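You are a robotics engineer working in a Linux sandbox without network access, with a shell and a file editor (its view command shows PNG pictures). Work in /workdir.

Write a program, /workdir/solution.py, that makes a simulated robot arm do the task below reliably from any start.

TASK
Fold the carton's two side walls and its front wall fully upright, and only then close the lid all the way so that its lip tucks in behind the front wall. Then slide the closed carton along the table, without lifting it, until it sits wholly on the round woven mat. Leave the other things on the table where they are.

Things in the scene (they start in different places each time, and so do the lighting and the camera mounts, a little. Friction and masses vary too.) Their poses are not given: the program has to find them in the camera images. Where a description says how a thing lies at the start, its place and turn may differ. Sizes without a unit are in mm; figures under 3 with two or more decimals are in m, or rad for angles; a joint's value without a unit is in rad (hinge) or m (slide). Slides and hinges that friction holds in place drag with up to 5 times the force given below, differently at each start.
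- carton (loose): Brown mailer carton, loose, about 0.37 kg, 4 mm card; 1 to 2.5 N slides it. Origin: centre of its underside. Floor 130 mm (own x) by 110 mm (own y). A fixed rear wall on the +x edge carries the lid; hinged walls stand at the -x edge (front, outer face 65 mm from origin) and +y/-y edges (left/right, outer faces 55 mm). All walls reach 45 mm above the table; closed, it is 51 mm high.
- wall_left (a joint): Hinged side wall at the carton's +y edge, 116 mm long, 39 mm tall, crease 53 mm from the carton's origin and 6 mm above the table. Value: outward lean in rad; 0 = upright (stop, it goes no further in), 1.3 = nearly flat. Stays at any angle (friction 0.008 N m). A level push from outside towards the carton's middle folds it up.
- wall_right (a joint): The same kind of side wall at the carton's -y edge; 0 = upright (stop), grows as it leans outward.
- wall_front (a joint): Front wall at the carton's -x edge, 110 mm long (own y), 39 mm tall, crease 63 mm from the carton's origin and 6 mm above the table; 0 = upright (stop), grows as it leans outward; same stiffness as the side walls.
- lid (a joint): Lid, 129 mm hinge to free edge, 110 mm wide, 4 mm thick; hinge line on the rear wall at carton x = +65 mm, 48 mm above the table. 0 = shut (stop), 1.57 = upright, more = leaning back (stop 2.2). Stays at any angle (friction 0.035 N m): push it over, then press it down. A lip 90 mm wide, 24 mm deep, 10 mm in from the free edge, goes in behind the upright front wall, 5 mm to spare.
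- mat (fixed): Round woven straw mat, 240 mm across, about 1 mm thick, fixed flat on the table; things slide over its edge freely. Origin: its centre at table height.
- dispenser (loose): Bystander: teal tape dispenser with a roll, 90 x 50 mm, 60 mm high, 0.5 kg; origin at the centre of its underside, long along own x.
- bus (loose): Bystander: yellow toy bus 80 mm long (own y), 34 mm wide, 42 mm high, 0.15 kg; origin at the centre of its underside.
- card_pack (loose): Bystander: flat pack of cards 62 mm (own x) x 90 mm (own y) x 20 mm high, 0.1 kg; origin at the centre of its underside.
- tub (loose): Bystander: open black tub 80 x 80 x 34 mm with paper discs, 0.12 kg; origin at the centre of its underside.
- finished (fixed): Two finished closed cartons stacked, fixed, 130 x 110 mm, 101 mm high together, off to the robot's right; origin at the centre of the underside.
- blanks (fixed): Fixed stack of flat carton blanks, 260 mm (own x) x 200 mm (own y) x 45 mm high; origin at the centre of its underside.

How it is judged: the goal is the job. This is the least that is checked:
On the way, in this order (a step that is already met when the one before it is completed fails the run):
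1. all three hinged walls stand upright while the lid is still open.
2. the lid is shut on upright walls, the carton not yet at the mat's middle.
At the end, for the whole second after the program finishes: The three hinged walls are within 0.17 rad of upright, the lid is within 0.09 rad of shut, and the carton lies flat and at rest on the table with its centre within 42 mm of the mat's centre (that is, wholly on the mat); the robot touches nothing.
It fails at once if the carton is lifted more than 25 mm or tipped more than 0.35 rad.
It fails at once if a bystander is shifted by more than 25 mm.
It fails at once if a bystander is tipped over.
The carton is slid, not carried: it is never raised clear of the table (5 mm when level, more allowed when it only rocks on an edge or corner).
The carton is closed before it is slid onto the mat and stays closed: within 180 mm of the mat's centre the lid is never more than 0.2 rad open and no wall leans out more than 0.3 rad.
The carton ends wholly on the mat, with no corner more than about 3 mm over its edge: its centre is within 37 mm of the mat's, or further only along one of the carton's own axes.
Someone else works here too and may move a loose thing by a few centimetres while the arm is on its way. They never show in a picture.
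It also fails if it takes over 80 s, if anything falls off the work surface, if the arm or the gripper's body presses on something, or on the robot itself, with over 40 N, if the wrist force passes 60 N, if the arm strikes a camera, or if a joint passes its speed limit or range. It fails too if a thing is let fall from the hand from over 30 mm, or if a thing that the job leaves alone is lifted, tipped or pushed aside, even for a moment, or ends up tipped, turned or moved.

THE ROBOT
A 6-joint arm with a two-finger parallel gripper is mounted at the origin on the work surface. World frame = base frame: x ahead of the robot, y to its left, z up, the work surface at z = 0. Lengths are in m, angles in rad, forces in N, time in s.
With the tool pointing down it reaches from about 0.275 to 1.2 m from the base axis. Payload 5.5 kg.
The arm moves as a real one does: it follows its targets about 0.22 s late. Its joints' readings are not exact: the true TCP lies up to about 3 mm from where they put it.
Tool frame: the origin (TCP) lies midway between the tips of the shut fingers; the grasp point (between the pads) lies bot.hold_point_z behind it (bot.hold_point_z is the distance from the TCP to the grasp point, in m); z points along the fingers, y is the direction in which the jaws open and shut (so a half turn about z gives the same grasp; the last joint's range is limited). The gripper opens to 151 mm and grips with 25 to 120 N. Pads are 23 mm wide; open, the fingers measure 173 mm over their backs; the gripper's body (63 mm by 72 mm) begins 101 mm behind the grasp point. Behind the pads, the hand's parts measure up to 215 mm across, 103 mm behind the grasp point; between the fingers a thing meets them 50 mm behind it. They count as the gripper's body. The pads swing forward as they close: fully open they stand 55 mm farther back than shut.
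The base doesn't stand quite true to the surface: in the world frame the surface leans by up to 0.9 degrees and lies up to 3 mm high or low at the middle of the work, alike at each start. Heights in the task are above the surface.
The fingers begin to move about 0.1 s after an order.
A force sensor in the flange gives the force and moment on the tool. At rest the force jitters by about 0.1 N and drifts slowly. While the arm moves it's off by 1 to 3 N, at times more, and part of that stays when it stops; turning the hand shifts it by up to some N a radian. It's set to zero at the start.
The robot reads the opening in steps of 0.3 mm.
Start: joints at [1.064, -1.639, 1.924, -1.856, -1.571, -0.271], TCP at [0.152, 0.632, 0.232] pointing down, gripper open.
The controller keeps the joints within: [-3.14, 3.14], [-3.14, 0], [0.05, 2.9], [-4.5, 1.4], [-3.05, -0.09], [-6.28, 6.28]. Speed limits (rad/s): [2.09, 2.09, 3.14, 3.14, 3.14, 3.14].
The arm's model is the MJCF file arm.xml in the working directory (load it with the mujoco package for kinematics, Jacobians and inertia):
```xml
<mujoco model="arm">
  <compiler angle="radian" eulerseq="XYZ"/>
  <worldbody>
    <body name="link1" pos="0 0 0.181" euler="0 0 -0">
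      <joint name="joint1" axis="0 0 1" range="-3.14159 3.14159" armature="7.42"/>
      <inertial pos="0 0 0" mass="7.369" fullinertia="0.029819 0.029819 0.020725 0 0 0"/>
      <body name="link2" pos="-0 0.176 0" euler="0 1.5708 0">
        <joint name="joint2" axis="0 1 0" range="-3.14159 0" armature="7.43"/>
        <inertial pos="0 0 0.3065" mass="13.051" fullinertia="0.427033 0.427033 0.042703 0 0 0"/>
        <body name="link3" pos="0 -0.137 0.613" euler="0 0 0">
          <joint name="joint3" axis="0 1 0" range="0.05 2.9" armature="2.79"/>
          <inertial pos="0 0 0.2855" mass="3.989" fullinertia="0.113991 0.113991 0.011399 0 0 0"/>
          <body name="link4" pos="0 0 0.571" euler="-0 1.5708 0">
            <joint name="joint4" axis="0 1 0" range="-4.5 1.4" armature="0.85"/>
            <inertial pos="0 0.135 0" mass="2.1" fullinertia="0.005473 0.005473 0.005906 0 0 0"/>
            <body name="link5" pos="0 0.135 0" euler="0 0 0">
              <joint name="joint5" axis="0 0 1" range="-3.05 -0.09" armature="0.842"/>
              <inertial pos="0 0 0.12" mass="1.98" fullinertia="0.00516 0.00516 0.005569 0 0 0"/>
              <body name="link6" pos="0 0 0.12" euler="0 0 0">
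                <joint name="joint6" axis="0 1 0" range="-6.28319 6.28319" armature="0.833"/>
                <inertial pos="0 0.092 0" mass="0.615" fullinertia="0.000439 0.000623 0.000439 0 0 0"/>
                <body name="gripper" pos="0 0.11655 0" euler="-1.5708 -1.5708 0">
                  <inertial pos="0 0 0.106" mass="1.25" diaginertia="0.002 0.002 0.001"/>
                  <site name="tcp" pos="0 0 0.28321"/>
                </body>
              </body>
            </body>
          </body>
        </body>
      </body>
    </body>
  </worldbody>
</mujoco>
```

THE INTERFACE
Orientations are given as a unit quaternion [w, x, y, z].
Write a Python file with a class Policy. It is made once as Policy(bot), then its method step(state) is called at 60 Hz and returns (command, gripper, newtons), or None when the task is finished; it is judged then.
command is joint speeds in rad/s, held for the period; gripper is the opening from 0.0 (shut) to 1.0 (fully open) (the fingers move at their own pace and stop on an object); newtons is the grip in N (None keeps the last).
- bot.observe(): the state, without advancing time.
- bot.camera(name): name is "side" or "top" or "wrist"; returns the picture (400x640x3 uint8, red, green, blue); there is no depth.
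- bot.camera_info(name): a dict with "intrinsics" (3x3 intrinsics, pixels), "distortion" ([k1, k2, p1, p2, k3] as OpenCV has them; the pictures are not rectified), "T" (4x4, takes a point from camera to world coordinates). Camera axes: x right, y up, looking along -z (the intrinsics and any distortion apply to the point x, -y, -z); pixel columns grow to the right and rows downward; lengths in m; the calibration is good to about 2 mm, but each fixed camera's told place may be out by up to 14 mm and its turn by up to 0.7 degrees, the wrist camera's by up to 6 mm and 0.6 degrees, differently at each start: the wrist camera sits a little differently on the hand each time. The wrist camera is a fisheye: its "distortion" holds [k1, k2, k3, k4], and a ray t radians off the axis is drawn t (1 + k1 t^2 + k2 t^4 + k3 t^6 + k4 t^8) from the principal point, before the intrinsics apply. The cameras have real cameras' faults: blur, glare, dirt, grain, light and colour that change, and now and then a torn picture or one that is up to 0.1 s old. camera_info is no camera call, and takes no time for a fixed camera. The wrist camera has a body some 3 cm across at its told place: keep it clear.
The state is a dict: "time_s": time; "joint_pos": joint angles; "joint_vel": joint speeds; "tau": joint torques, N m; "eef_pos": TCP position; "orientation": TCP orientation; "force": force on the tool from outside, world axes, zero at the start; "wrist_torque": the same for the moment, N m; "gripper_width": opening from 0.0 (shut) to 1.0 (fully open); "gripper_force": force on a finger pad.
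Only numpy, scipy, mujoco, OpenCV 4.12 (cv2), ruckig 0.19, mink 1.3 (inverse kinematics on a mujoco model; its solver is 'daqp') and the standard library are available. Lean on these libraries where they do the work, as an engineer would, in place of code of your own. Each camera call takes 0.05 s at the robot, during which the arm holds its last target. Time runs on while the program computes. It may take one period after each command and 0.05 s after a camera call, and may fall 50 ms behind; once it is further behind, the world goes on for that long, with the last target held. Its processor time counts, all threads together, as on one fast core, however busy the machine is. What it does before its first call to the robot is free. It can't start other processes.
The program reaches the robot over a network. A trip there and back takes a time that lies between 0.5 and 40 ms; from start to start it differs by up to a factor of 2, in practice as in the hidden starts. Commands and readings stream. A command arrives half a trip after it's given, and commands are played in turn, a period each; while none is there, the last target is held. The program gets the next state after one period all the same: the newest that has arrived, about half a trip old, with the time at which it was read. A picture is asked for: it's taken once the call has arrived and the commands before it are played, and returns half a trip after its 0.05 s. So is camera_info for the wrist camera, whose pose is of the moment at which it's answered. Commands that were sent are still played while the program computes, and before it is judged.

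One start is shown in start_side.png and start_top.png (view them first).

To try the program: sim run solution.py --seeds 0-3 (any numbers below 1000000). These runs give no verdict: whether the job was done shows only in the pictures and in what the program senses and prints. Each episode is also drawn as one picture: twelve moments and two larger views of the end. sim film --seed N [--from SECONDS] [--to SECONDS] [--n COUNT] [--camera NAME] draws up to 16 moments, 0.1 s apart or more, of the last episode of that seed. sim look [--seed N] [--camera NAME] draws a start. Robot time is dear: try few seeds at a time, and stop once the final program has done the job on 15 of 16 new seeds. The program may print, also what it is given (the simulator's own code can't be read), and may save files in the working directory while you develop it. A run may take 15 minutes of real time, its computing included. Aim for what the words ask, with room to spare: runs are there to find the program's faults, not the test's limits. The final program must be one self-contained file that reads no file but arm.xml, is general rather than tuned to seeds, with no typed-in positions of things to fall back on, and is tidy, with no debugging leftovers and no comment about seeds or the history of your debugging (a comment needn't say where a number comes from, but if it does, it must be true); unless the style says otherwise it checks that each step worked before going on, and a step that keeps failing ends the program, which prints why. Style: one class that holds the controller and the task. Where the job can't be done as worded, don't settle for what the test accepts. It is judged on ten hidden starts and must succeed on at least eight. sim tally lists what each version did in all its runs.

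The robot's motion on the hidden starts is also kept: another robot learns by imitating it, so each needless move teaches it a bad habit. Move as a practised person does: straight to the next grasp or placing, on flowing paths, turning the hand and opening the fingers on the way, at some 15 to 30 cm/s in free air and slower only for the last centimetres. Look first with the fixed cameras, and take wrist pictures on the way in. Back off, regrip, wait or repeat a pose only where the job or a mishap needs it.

View /workdir/start_side.png

View /workdir/start_top.png

```bash
cd /workdir; ls -la; cat arm.xml | head -5; sim --help; sim run --help; sim look --help; sim film --help; nproc; python -V
```

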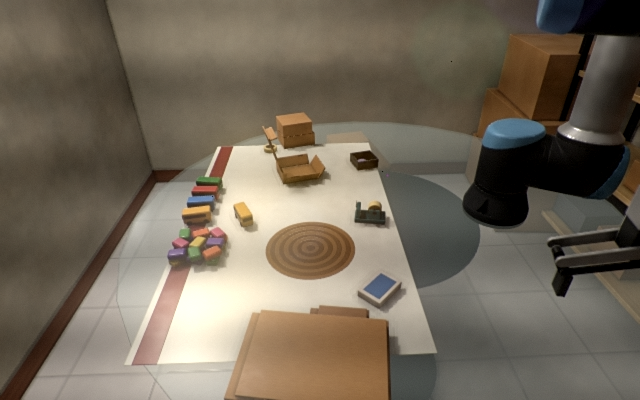

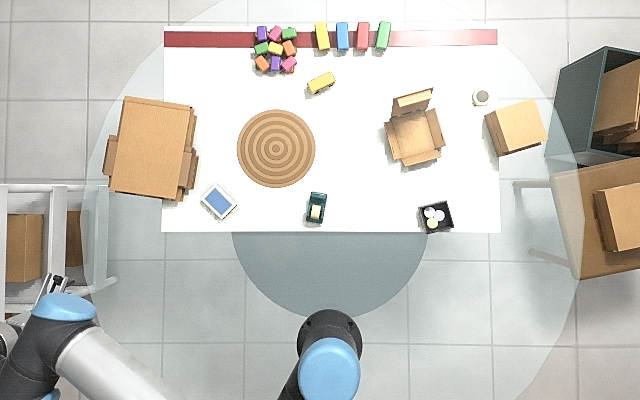

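```text
total 676
drwxr-xr-x  3 agent agent   4096 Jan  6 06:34 .
drwxr-xr-x 23 root  root    4096 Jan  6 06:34 ..
-rw-r--r--  1 agent agent   1917 Jan  1  1970 arm.xml
drwxr-xr-x  2 agent agent   4096 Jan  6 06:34 pics
-rw-r--r--  1 agent agent 321402 Jan  1  1970 start_side.png
-rw-r--r--  1 agent agent 348624 Jan  1  1970 start_top.png
<mujoco model="arm">
  <compiler angle="radian" eulerseq="XYZ"/>
  <worldbody>
    <body name="link1" pos="0 0 0.181" euler="0 0 -0">
      <joint name="joint1" axis="0 0 1" range="-3.14159 3.14159" armature="7.42"/>
usage: sim [-h] {run,look,film,tally} ...

positional arguments:
  {run,look,film,tally}

options:
  -h, --help            show this help message and exit
usage: sim run [-h] [--seeds SEEDS] [--film] program

positional arguments:
  program

options:
  -h, --help     show this help message and exit
  --seeds SEEDS
  --film
usage: sim look [-h] [--seed SEED] [--camera CAMERA]

options:
  -h, --help       show this help message and exit
  --seed SEED
  --camera CAMERA
usage: sim film [-h] [--seed SEED] [--from START] [--to STOP] [--n N]
                [--camera CAMERA]

options:
  -h, --help       show this help message and exit
  --seed SEED
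  --from START
  --to STOP
  --n N
  --camera CAMERA
4
Python 3.13.15
```

```bash
cd /workdir; for s in 1 2 3 4 5 6; do sim look --seed $s --camera top; sim look --seed $s --camera side; done; sim look --seed 1 --camera wrist; ls pics; sim tally
```

```text
picture: /workdir/pics/look_1.png
picture: /workdir/pics/look_2.png
picture: /workdir/pics/look_3.png
picture: /workdir/pics/look_4.png
picture: /workdir/pics/look_5.png
picture: /workdir/pics/look_6.png
picture: /workdir/pics/look_7.png
picture: /workdir/pics/look_8.png
picture: /workdir/pics/look_9.png
picture: /workdir/pics/look_10.png
picture: /workdir/pics/look_11.png
picture: /workdir/pics/look_12.png
picture: /workdir/pics/look_13.png
look_1.png
look_10.png
look_11.png
look_12.png
look_13.png
look_2.png
look_3.png
look_4.png
look_5.png
look_6.png
look_7.png
look_8.png
look_9.png
no runs yet
```

```bash
cd /workdir; python -c "
import cv2,numpy as np
I=[cv2.imread(f'pics/look_{i}.png') for i in range(1,14)]
print([i.shape for i in I])
cv2.imwrite('m1.png',np.vstack([np.hstack(I[2*k:2*k+2]) for k in range(3)]))
cv2.imwrite('m2.png',np.vstack([np.hstack(I[2*k:2*k+2]) for k in range(3,6)]))
"
```

View /workdir/m1.png

View /workdir/m2.png

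View /workdir/pics/look_13.png

```text
[(400, 640, 3), (400, 640, 3), (400, 640, 3), (400, 640, 3), (400, 640, 3), (400, 640, 3), (400, 640, 3), (400, 640, 3), (400, 640, 3), (400, 640, 3), (400, 640, 3), (400, 640, 3), (400, 640, 3)]
```

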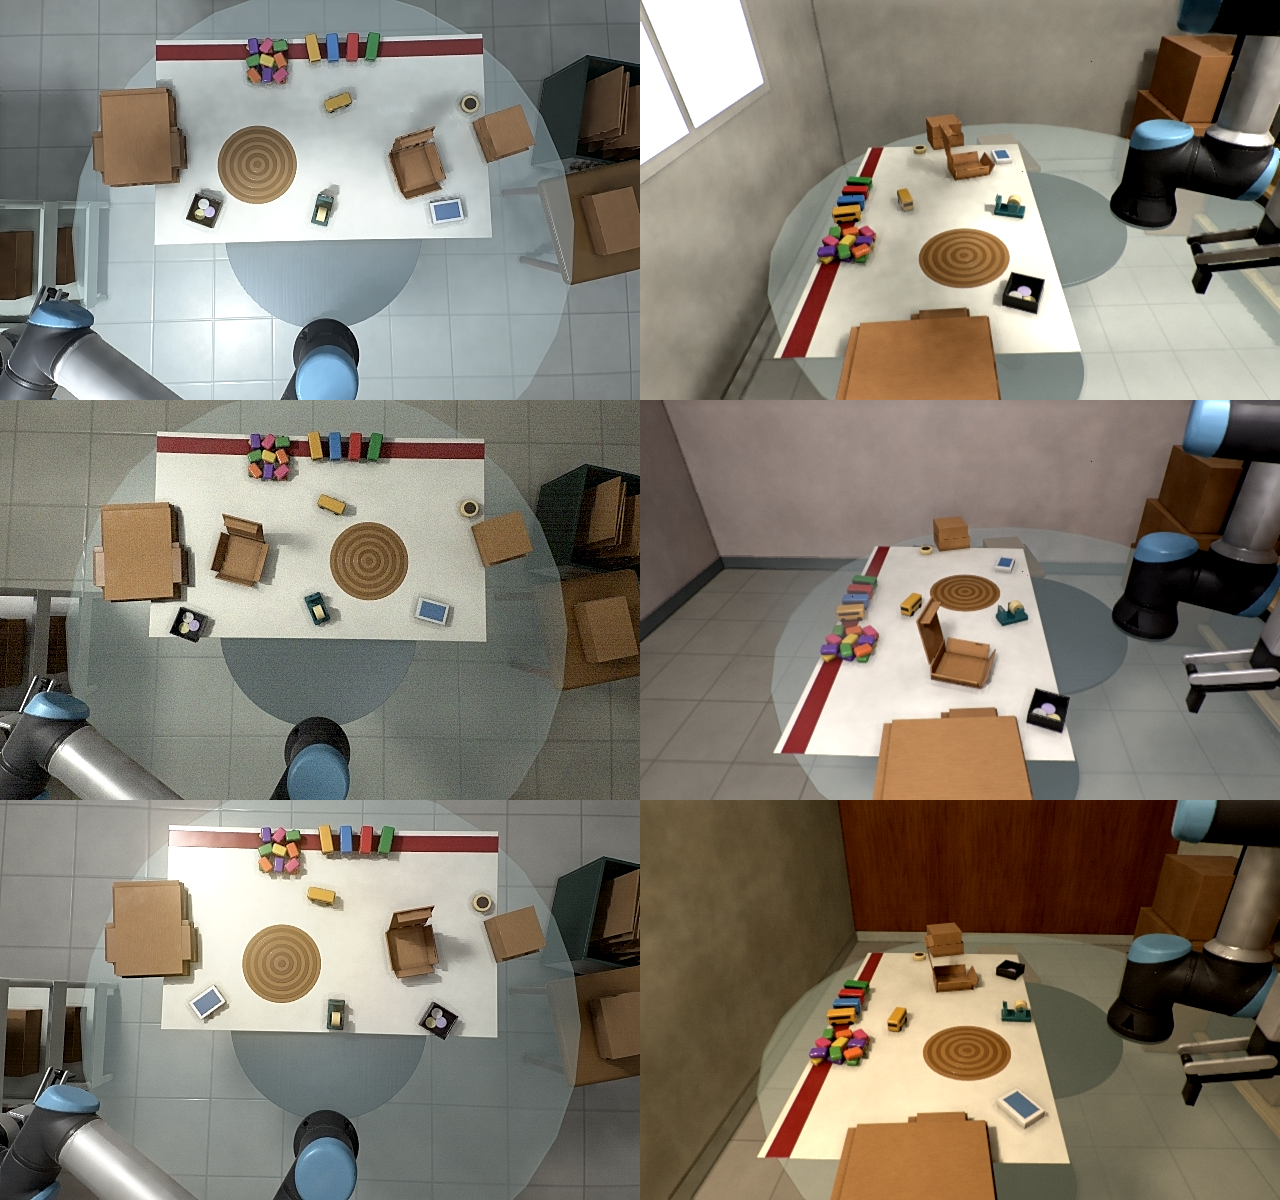

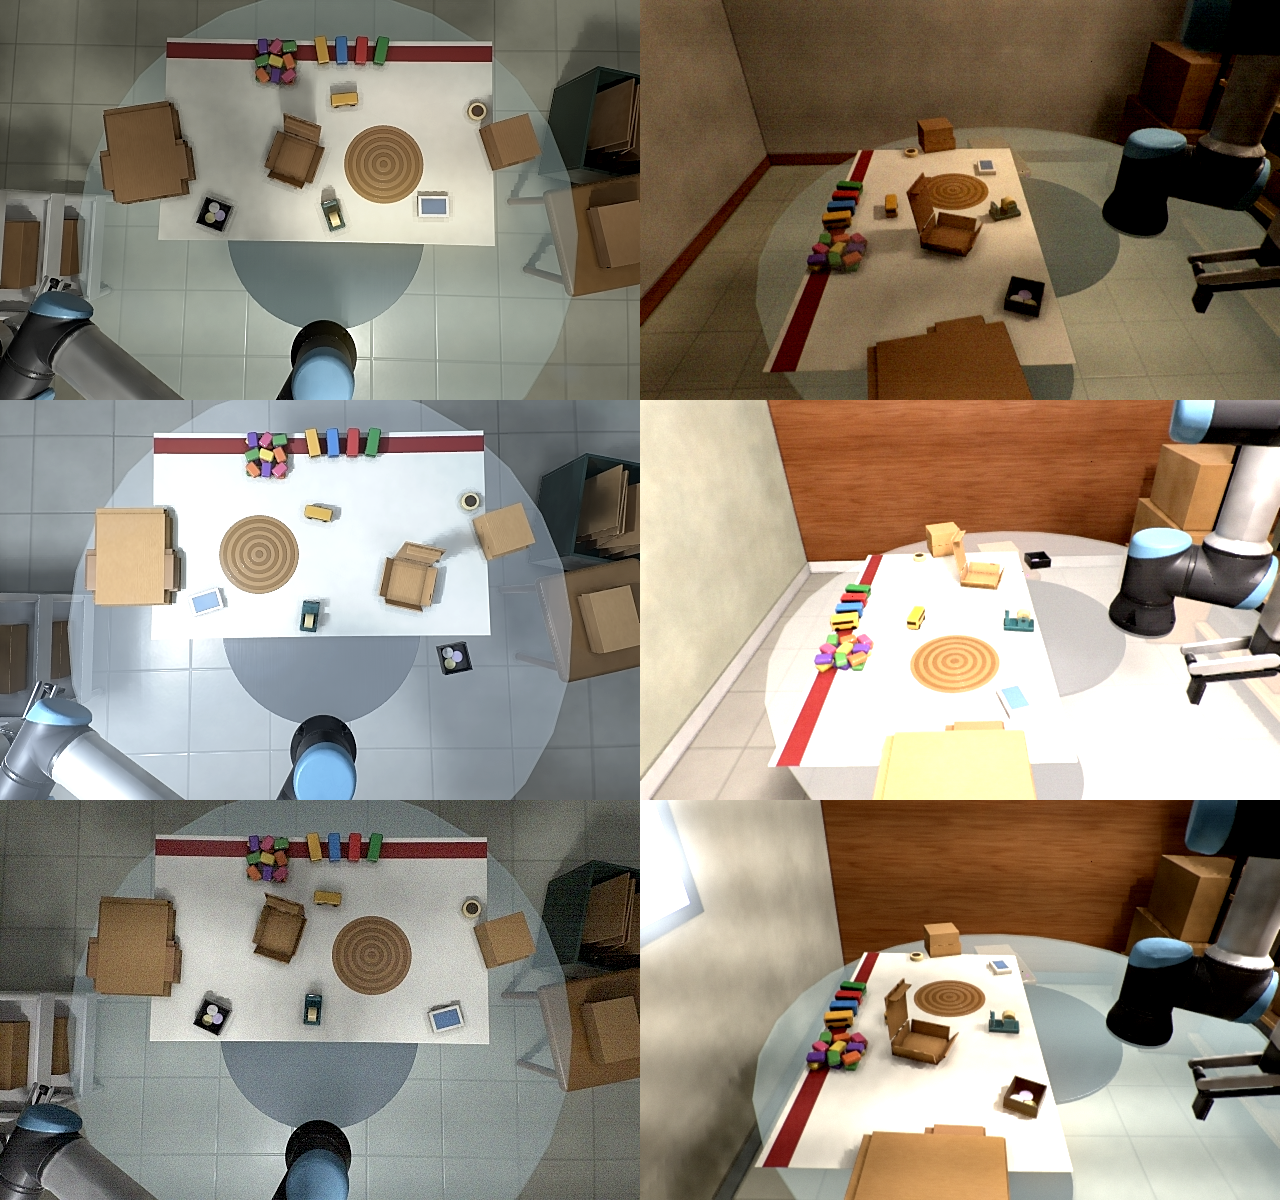

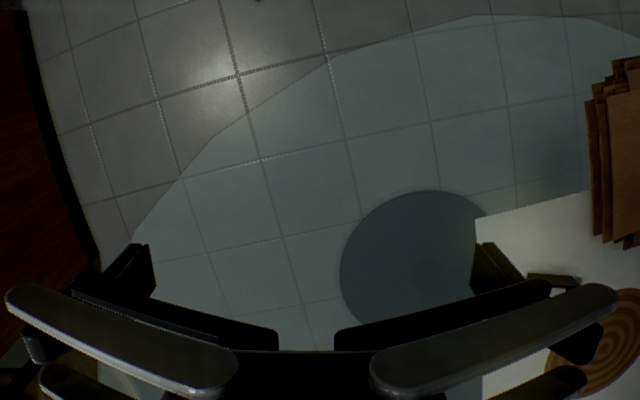

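```bash
mkdir -p /workdir/dev/data; cd /workdir; cat > dev/probe0.py <<'E'
import numpy as np, pickle, time, os
class Policy:
    def __init__(s,bot):
        s.bot=bot; s.g=s.run()
    def step(s,st):
        s.st=st
        return next(s.g,None)
    def run(s):
        b=s.bot
        d={n:(b.camera(n),b.camera_info(n)) for n in('top','side','wrist')}
        d['st']=s.st
        np.set_printoptions(precision=4,suppress=True)
        print(b.hold_point_z,s.st,[d[n][1] for n in('top','side','wrist')],os.getcwd())
        log=[]
        for i in range(150):
            v=np.zeros(6); v[0]=-0.3 if 10<=i<60 else 0
            log.append((i,v[0],s.st))
            yield v,(0. if 10<=i else 1.),25
        d['closed']=b.camera('wrist')
        d['log']=log
        pickle.dump(d,open('dev/data/p0.pkl','wb'))
E
sim run dev/probe0.py --seeds 0; ls dev/data pics
```

```bash
cd /workdir; mkdir -p dev/look; for s in $(seq 7 30); do f=$(sim look --seed $s --camera top | cut -d' ' -f2); cp $f dev/look/top_$s.png; done; python -c "
import cv2,numpy as np
I=[cv2.imread(f'dev/look/top_{i}.png')[20:290,130:560] for i in range(7,31)]
cv2.imwrite('m1.png',np.vstack([np.hstack(I[4*k:4*k+4]) for k in range(6)]))
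"
```

View /workdir/m1.png

```text
seed 0: ran (4.02 s)
  peaks (forces smoothed over 0.04 s; joint_speed as a share of its limit): {'wrist_N': 1.59, 'joint_speed': 0.14}
  printed:
    0.018 {'time_s': 0.0, 'joint_pos': array([ 1.064 , -1.6387,  1.9242, -1.8563, -1.5708, -0.271 ]), 'joint_vel': array([ 0.0007, -0.0003, -0.0012, -0.0007, -0.0008,  0.0001]), 'tau': array([  0.2821, -40.3944, -47.1903,  -4.5263,   0.008 ,   0.0018]), 'eef_pos': array([0.1519, 0.632 , 0.232 ]), 'orientation': array([0.    , 0.7854, 0.619 , 0.    ]), 'force': array([0., 0., 0.]), 'wrist_torque': array([-0.    , -0.0005,  0.0003]), 'gripper_force': 0.0, 'gripper_width': 0.9990716180371354} [{'intrinsics': array([[492.4,   0. , 318.6],
           [  0. , 492.4, 160.5],
           [  0. ,   0. ,   1. ]]), 'distortion': array([ 0.16, -0.22,  0.  ,  0.  ,  0.  ]), 'T': array([[-0.013 ,  0.9963, -0.0853,  0.4343],
           [-0.9999, -0.0131,  0.0004,  0.0044],
           [-0.0008,  0.0853,  0.9964,  1.4795],
           [ 0.    ,  0.    ,  0.    ,  1.    ]])}, {'intrinsics': array([[392.41,   0.  , 322.59],
           [  0.  , 391.91, 199.52],
           [  0.  ,   0.  ,   1.  ]]), 'distortion': array([-0.0541,  0.0611, -0.001 , -0.0001, -0.0206]), 'T': array([[-0.9997,  0.0236, -0.0042,  0.5488],
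           [-0.0161, -0.5324,  0.8463,  0.9744],
           [ 0.0177,  0.8461,  0.5327,  0.6624],
           [ 0.    ,  0.    ,  0.    ,  1.    ]])}, {'intrinsics': array([[419.3,   0. , 319.5],
           [  0. , 419. , 199.5],
           [  0. ,   0. ,   1. ]]), 'distortion': array([-0.012,  0.   ,  0.   ,  0.   ]), 'T': array([[ 0.9723,  0.221 ,  0.0761,  0.1732],
           [-0.2338,  0.9199,  0.3147,  0.7169],
           [-0.0005, -0.3238,  0.9461,  0.4551],
           [ 0.    ,  0.    ,  0.    ,  1.    ]])}] /workdir
seed 0 drawn, picture: /workdir/pics/film_1_0.png
1 run
dev/data:
p0.pkl

pics:
film_1_0.png
look_1.png
look_10.png
look_11.png
look_12.png
look_13.png
look_2.png
look_3.png
look_4.png
look_5.png
look_6.png
look_7.png
look_8.png
look_9.png
```

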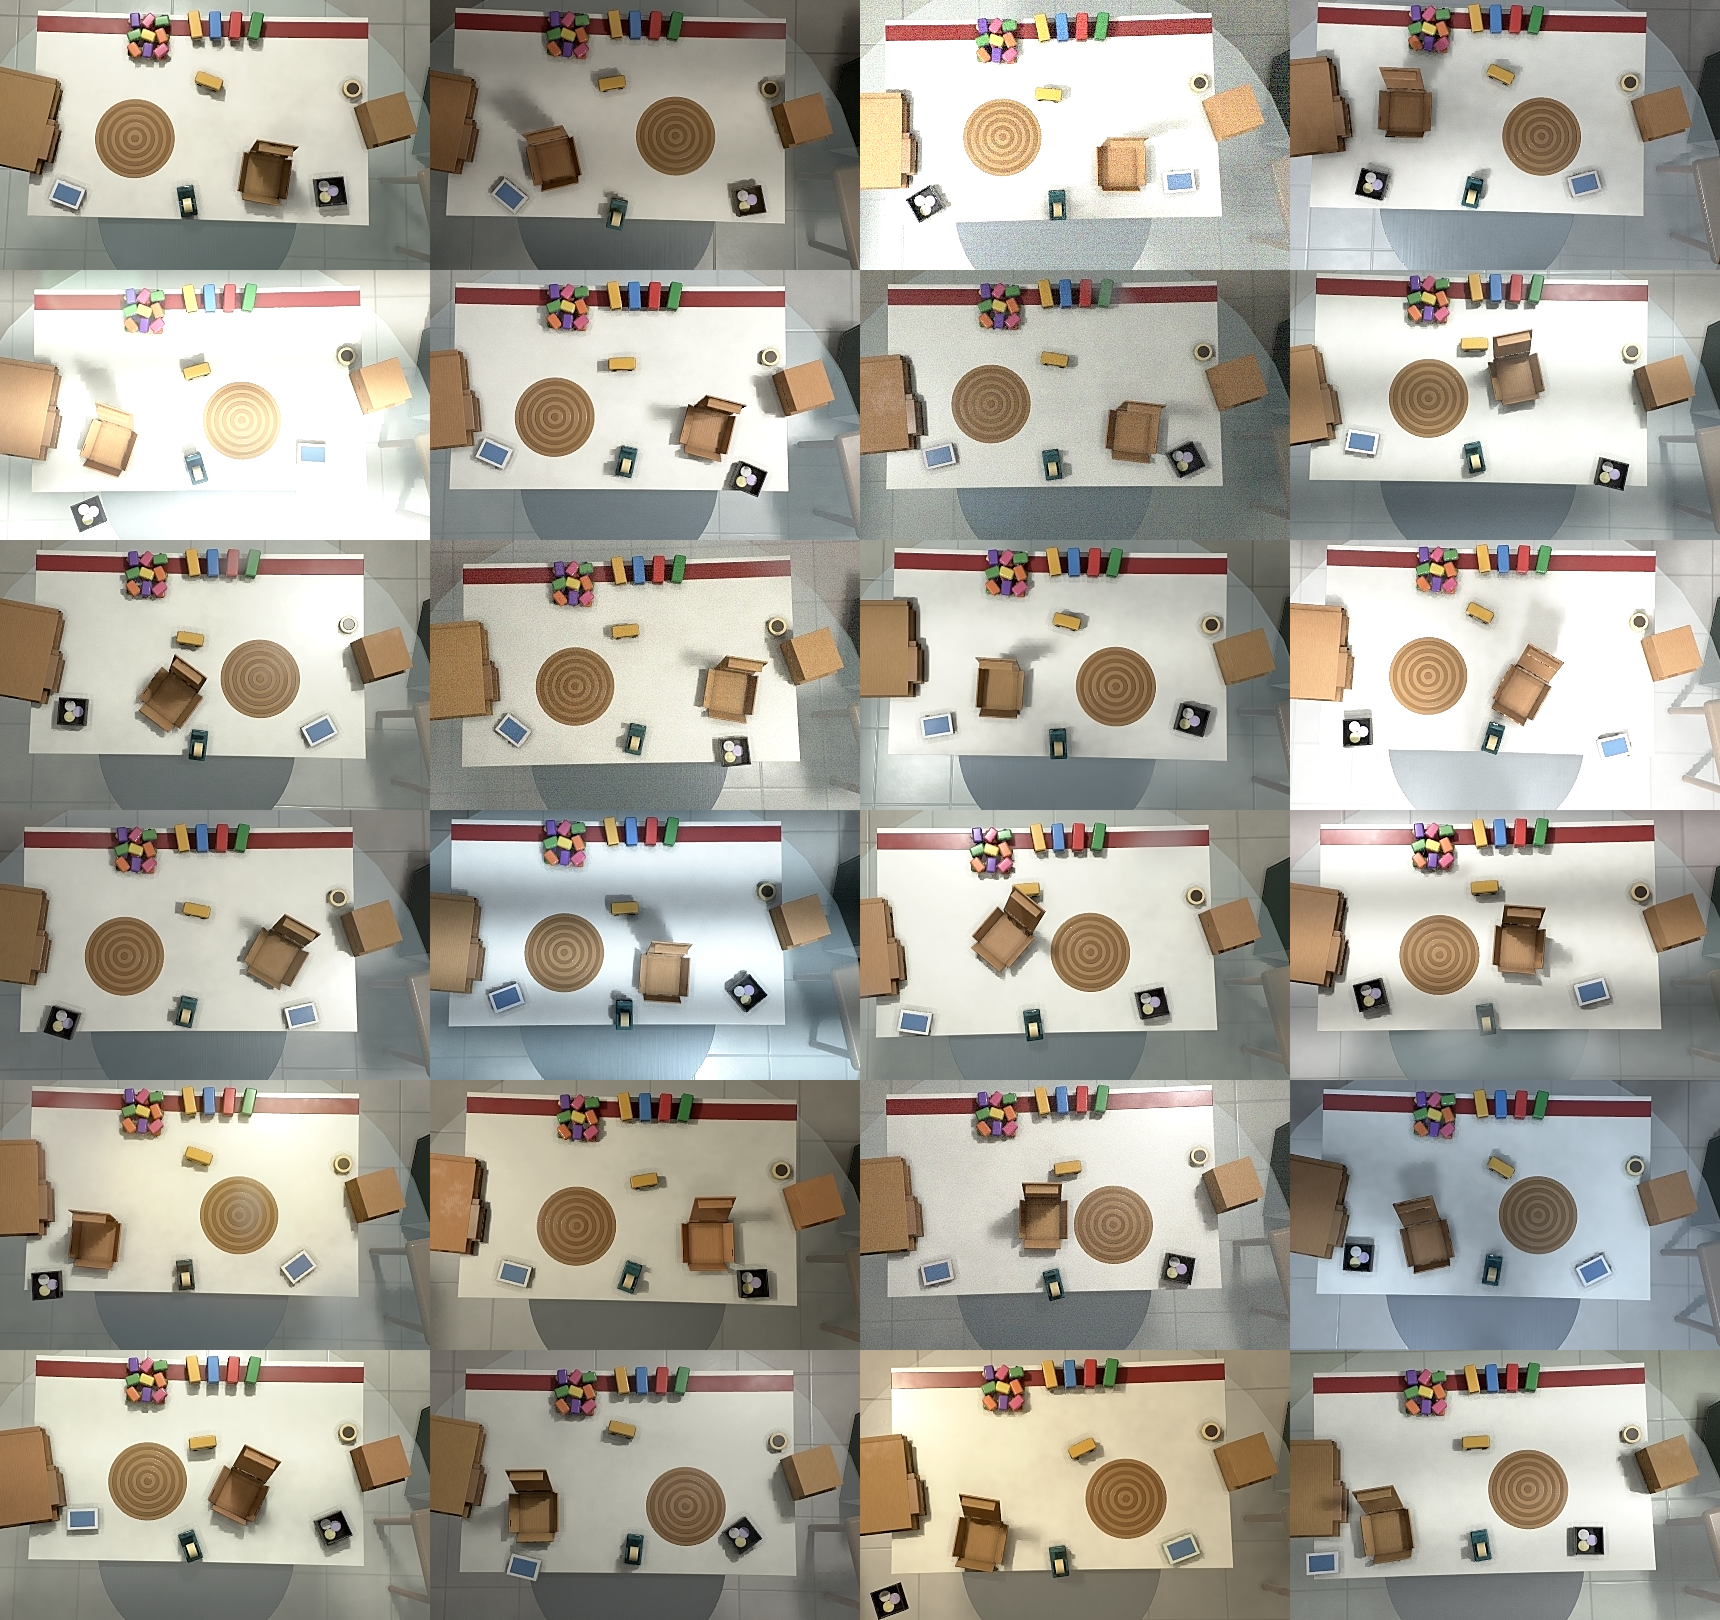

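```bash
cd /workdir; python -c "
import pickle,numpy as np,cv2
from scipy.spatial.transform import Rotation as R
np.set_printoptions(precision=4,suppress=True,linewidth=150)
d=pickle.load(open('dev/data/p0.pkl','rb'))
s=d['st'];T=np.eye(4);T[:3,:3]=R.from_quat(s['orientation'],scalar_first=True).as_matrix();T[:3,3]=s['eef_pos']
print(T);print(np.linalg.inv(T)@d['wrist'][1]['T'])
q=1.064
for i,v,s in d['log'][:125]:
  if i%2==0:print(i,round(s['time_s'],3),round(q,4),s['joint_pos'][0].round(4),s['joint_vel'][0].round(3),round(s['gripper_width']*151,1),s['force'].round(2),round(s['gripper_force'],1))
  q+=v/60
cv2.imwrite('m1.png',np.hstack([d['wrist'][0],d['closed']])[...,::-1])
"; python -c "import matplotlib; print('mpl')"
```

View /workdir/m1.png

View /workdir/pics/film_1_0.png

```text
[[ 0.2336  0.9723  0.      0.1519]
 [ 0.9723 -0.2336 -0.      0.632 ]
 [-0.      0.     -1.      0.232 ]
 [ 0.      0.      0.      1.    ]]
[[-0.0001  0.9461  0.3238  0.0875]
 [ 1.     -0.      0.0005  0.001 ]
 [ 0.0005  0.3238 -0.9461 -0.2231]
 [ 0.      0.      0.      1.    ]]
0 0.0 1.064 1.064 0.001 150.9 [0. 0. 0.] 0.0
2 0.2 1.064 1.064 0.001 150.9 [-0.22 -0.06 -0.2 ] 0.0
4 0.233 1.064 1.064 -0.0 150.9 [-0.04 -0.02 -0.07] 0.0
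6 0.267 1.064 1.064 -0.001 150.9 [-0.03 -0.1  -0.03] 0.0
8 0.3 1.064 1.064 -0.0 150.9 [-0.1  -0.01 -0.1 ] 0.0
10 0.333 1.064 1.064 -0.0 150.9 [-0.05  0.15 -0.17] 0.0
12 0.367 1.054 1.064 0.001 150.9 [-0.06 -0.19 -0.16] 0.0
14 0.4 1.044 1.064 -0.001 150.9 [-0.07  0.15  0.06] 0.0
16 0.433 1.034 1.0635 -0.03 150.9 [-1.66  0.25 -0.05] 0.0
18 0.467 1.024 1.0617 -0.076 148.3 [-2.45  0.41 -0.5 ] 0.0
20 0.5 1.014 1.0584 -0.125 144.7 [-1.95  0.39 -0.21] 0.0
22 0.533 1.004 1.0535 -0.165 141.1 [-1.89  1.12 -1.25] 0.0
24 0.567 0.994 1.0474 -0.201 136.9 [-1.4   1.16 -1.54] 0.0
26 0.6 0.984 1.0403 -0.226 132.0 [-1.63  0.13 -0.42] 0.0
28 0.633 0.974 1.0324 -0.245 127.2 [-1.19  1.02 -0.58] 0.0
30 0.667 0.964 1.024 -0.26 121.7 [-1.02  0.76  0.14] 0.0
32 0.7 0.954 1.0151 -0.272 115.8 [-1.5   0.34 -0.34] 0.0
34 0.733 0.944 1.0059 -0.281 110.0 [-0.73  0.2  -0.66] 0.0
36 0.767 0.934 0.9964 -0.285 103.5 [-1.86  0.23  1.08] 0.0
38 0.8 0.924 0.9869 -0.29 96.7 [-0.66  0.69 -0.62] 0.0
40 0.833 0.914 0.9772 -0.293 89.9 [-1.26 -0.04  0.4 ] 0.0
42 0.867 0.904 0.9674 -0.295 83.4 [-0.26 -0.42 -1.03] 0.0
44 0.9 0.894 0.9575 -0.296 77.9 [-0.3   0.01 -0.89] 0.0
46 0.933 0.884 0.9476 -0.297 72.7 [-0.1  -0.12 -1.62] 0.0
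48 0.967 0.874 0.9377 -0.298 67.2 [-0.61 -0.23 -1.28] 0.0
50 1.0 0.864 0.9277 -0.3 62.0 [ 0.36  0.52 -1.12] 0.0
52 1.033 0.854 0.9178 -0.299 56.5 [0.52 0.91 0.46] 0.0
54 1.067 0.844 0.9078 -0.298 51.3 [ 0.17  1.07 -0.23] 0.0
56 1.1 0.834 0.8978 -0.3 45.7 [ 0.42  0.15 -0.75] 0.0
58 1.133 0.824 0.8878 -0.3 40.6 [ 0.84  0.95 -0.78] 0.0
60 1.167 0.814 0.8778 -0.3 35.4 [ 0.63  0.14 -0.66] 0.0
62 1.2 0.814 0.8679 -0.3 29.8 [ 1.5   1.09 -0.86] 0.0
64 1.233 0.814 0.8579 -0.298 24.7 [ 0.74 -0.08 -0.74] 0.0
66 1.267 0.814 0.8483 -0.269 19.1 [ 1.7  -0.45 -0.08] 0.0
68 1.3 0.814 0.8401 -0.223 14.0 [ 1.1  -0.93 -0.19] 0.0
70 1.333 0.814 0.8335 -0.175 8.4 [ 1.24 -0.54 -0.32] 0.0
72 1.367 0.814 0.8283 -0.134 3.2 [ 1.55  0.61 -0.71] 0.0
74 1.4 0.814 0.8244 -0.099 0.3 [ 1.76  0.79 -1.08] 0.0
76 1.433 0.814 0.8216 -0.074 0.0 [ 1.57 -0.47 -0.39] 0.0
78 1.467 0.814 0.8194 -0.054 0.0 [ 1.55 -0.14 -0.29] 0.0
80 1.5 0.814 0.8179 -0.039 0.0 [ 1.25  0.25 -0.45] 0.0
82 1.533 0.814 0.8168 -0.029 0.0 [ 0.73  0.03 -0.17] 0.0
84 1.567 0.814 0.816 -0.019 0.0 [ 0.59 -0.12 -0.29] 0.0
86 1.6 0.814 0.8154 -0.015 0.0 [ 0.8   0.44 -0.42] 0.0
88 1.633 0.814 0.815 -0.01 0.0 [ 0.94 -0.08  0.  ] 0.0
90 1.667 0.814 0.8147 -0.007 0.0 [ 1.24  0.21 -0.52] 0.0
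92 1.7 0.814 0.8145 -0.005 -0.0 [ 0.99  0.09 -0.5 ] 0.0
94 1.733 0.814 0.8144 -0.004 -0.0 [ 0.93  0.27 -0.6 ] 0.0
96 1.767 0.814 0.8143 -0.002 0.0 [ 1.05  0.23 -0.74] 0.0
98 1.8 0.814 0.8142 -0.002 0.0 [ 1.1   0.24 -0.57] 0.0
100 1.833 0.814 0.8141 -0.001 0.0 [ 1.07  0.15 -0.7 ] 0.0
102 1.867 0.814 0.8141 -0.001 0.0 [ 1.16  0.27 -0.49] 0.0
104 1.9 0.814 0.8141 -0.002 0.0 [ 1.22  0.41 -0.6 ] 0.0
106 1.933 0.814 0.814 -0.0 0.0 [ 1.2   0.29 -0.52] 0.0
108 1.967 0.814 0.814 -0.0 0.0 [ 1.21  0.25 -0.57] 0.0
110 2.0 0.814 0.814 -0.0 0.0 [ 1.15  0.14 -0.47] 0.0
112 2.033 0.814 0.814 0.0 -0.0 [ 1.27  0.42 -0.61] 0.0
114 2.067 0.814 0.814 0.0 0.0 [ 1.26  0.18 -0.72] 0.0
116 2.1 0.814 0.814 0.0 -0.0 [ 1.17  0.25 -0.65] 0.0
118 2.133 0.814 0.814 -0.0 0.0 [ 1.21  0.32 -0.65] 0.0
120 2.167 0.814 0.814 -0.001 0.0 [ 1.03  0.3  -0.67] 0.0
122 2.2 0.814 0.814 0.0 0.0 [ 1.01  0.35 -0.74] 0.0
124 2.233 0.814 0.814 0.001 0.0 [ 1.09  0.46 -0.78] 0.0
Traceback (most recent call last):
  File "<string>", line 1, in <module>
    import matplotlib; print('mpl')
    ^^^^^^^^^^^^^^^^^
ModuleNotFoundError: No module named 'matplotlib'
```

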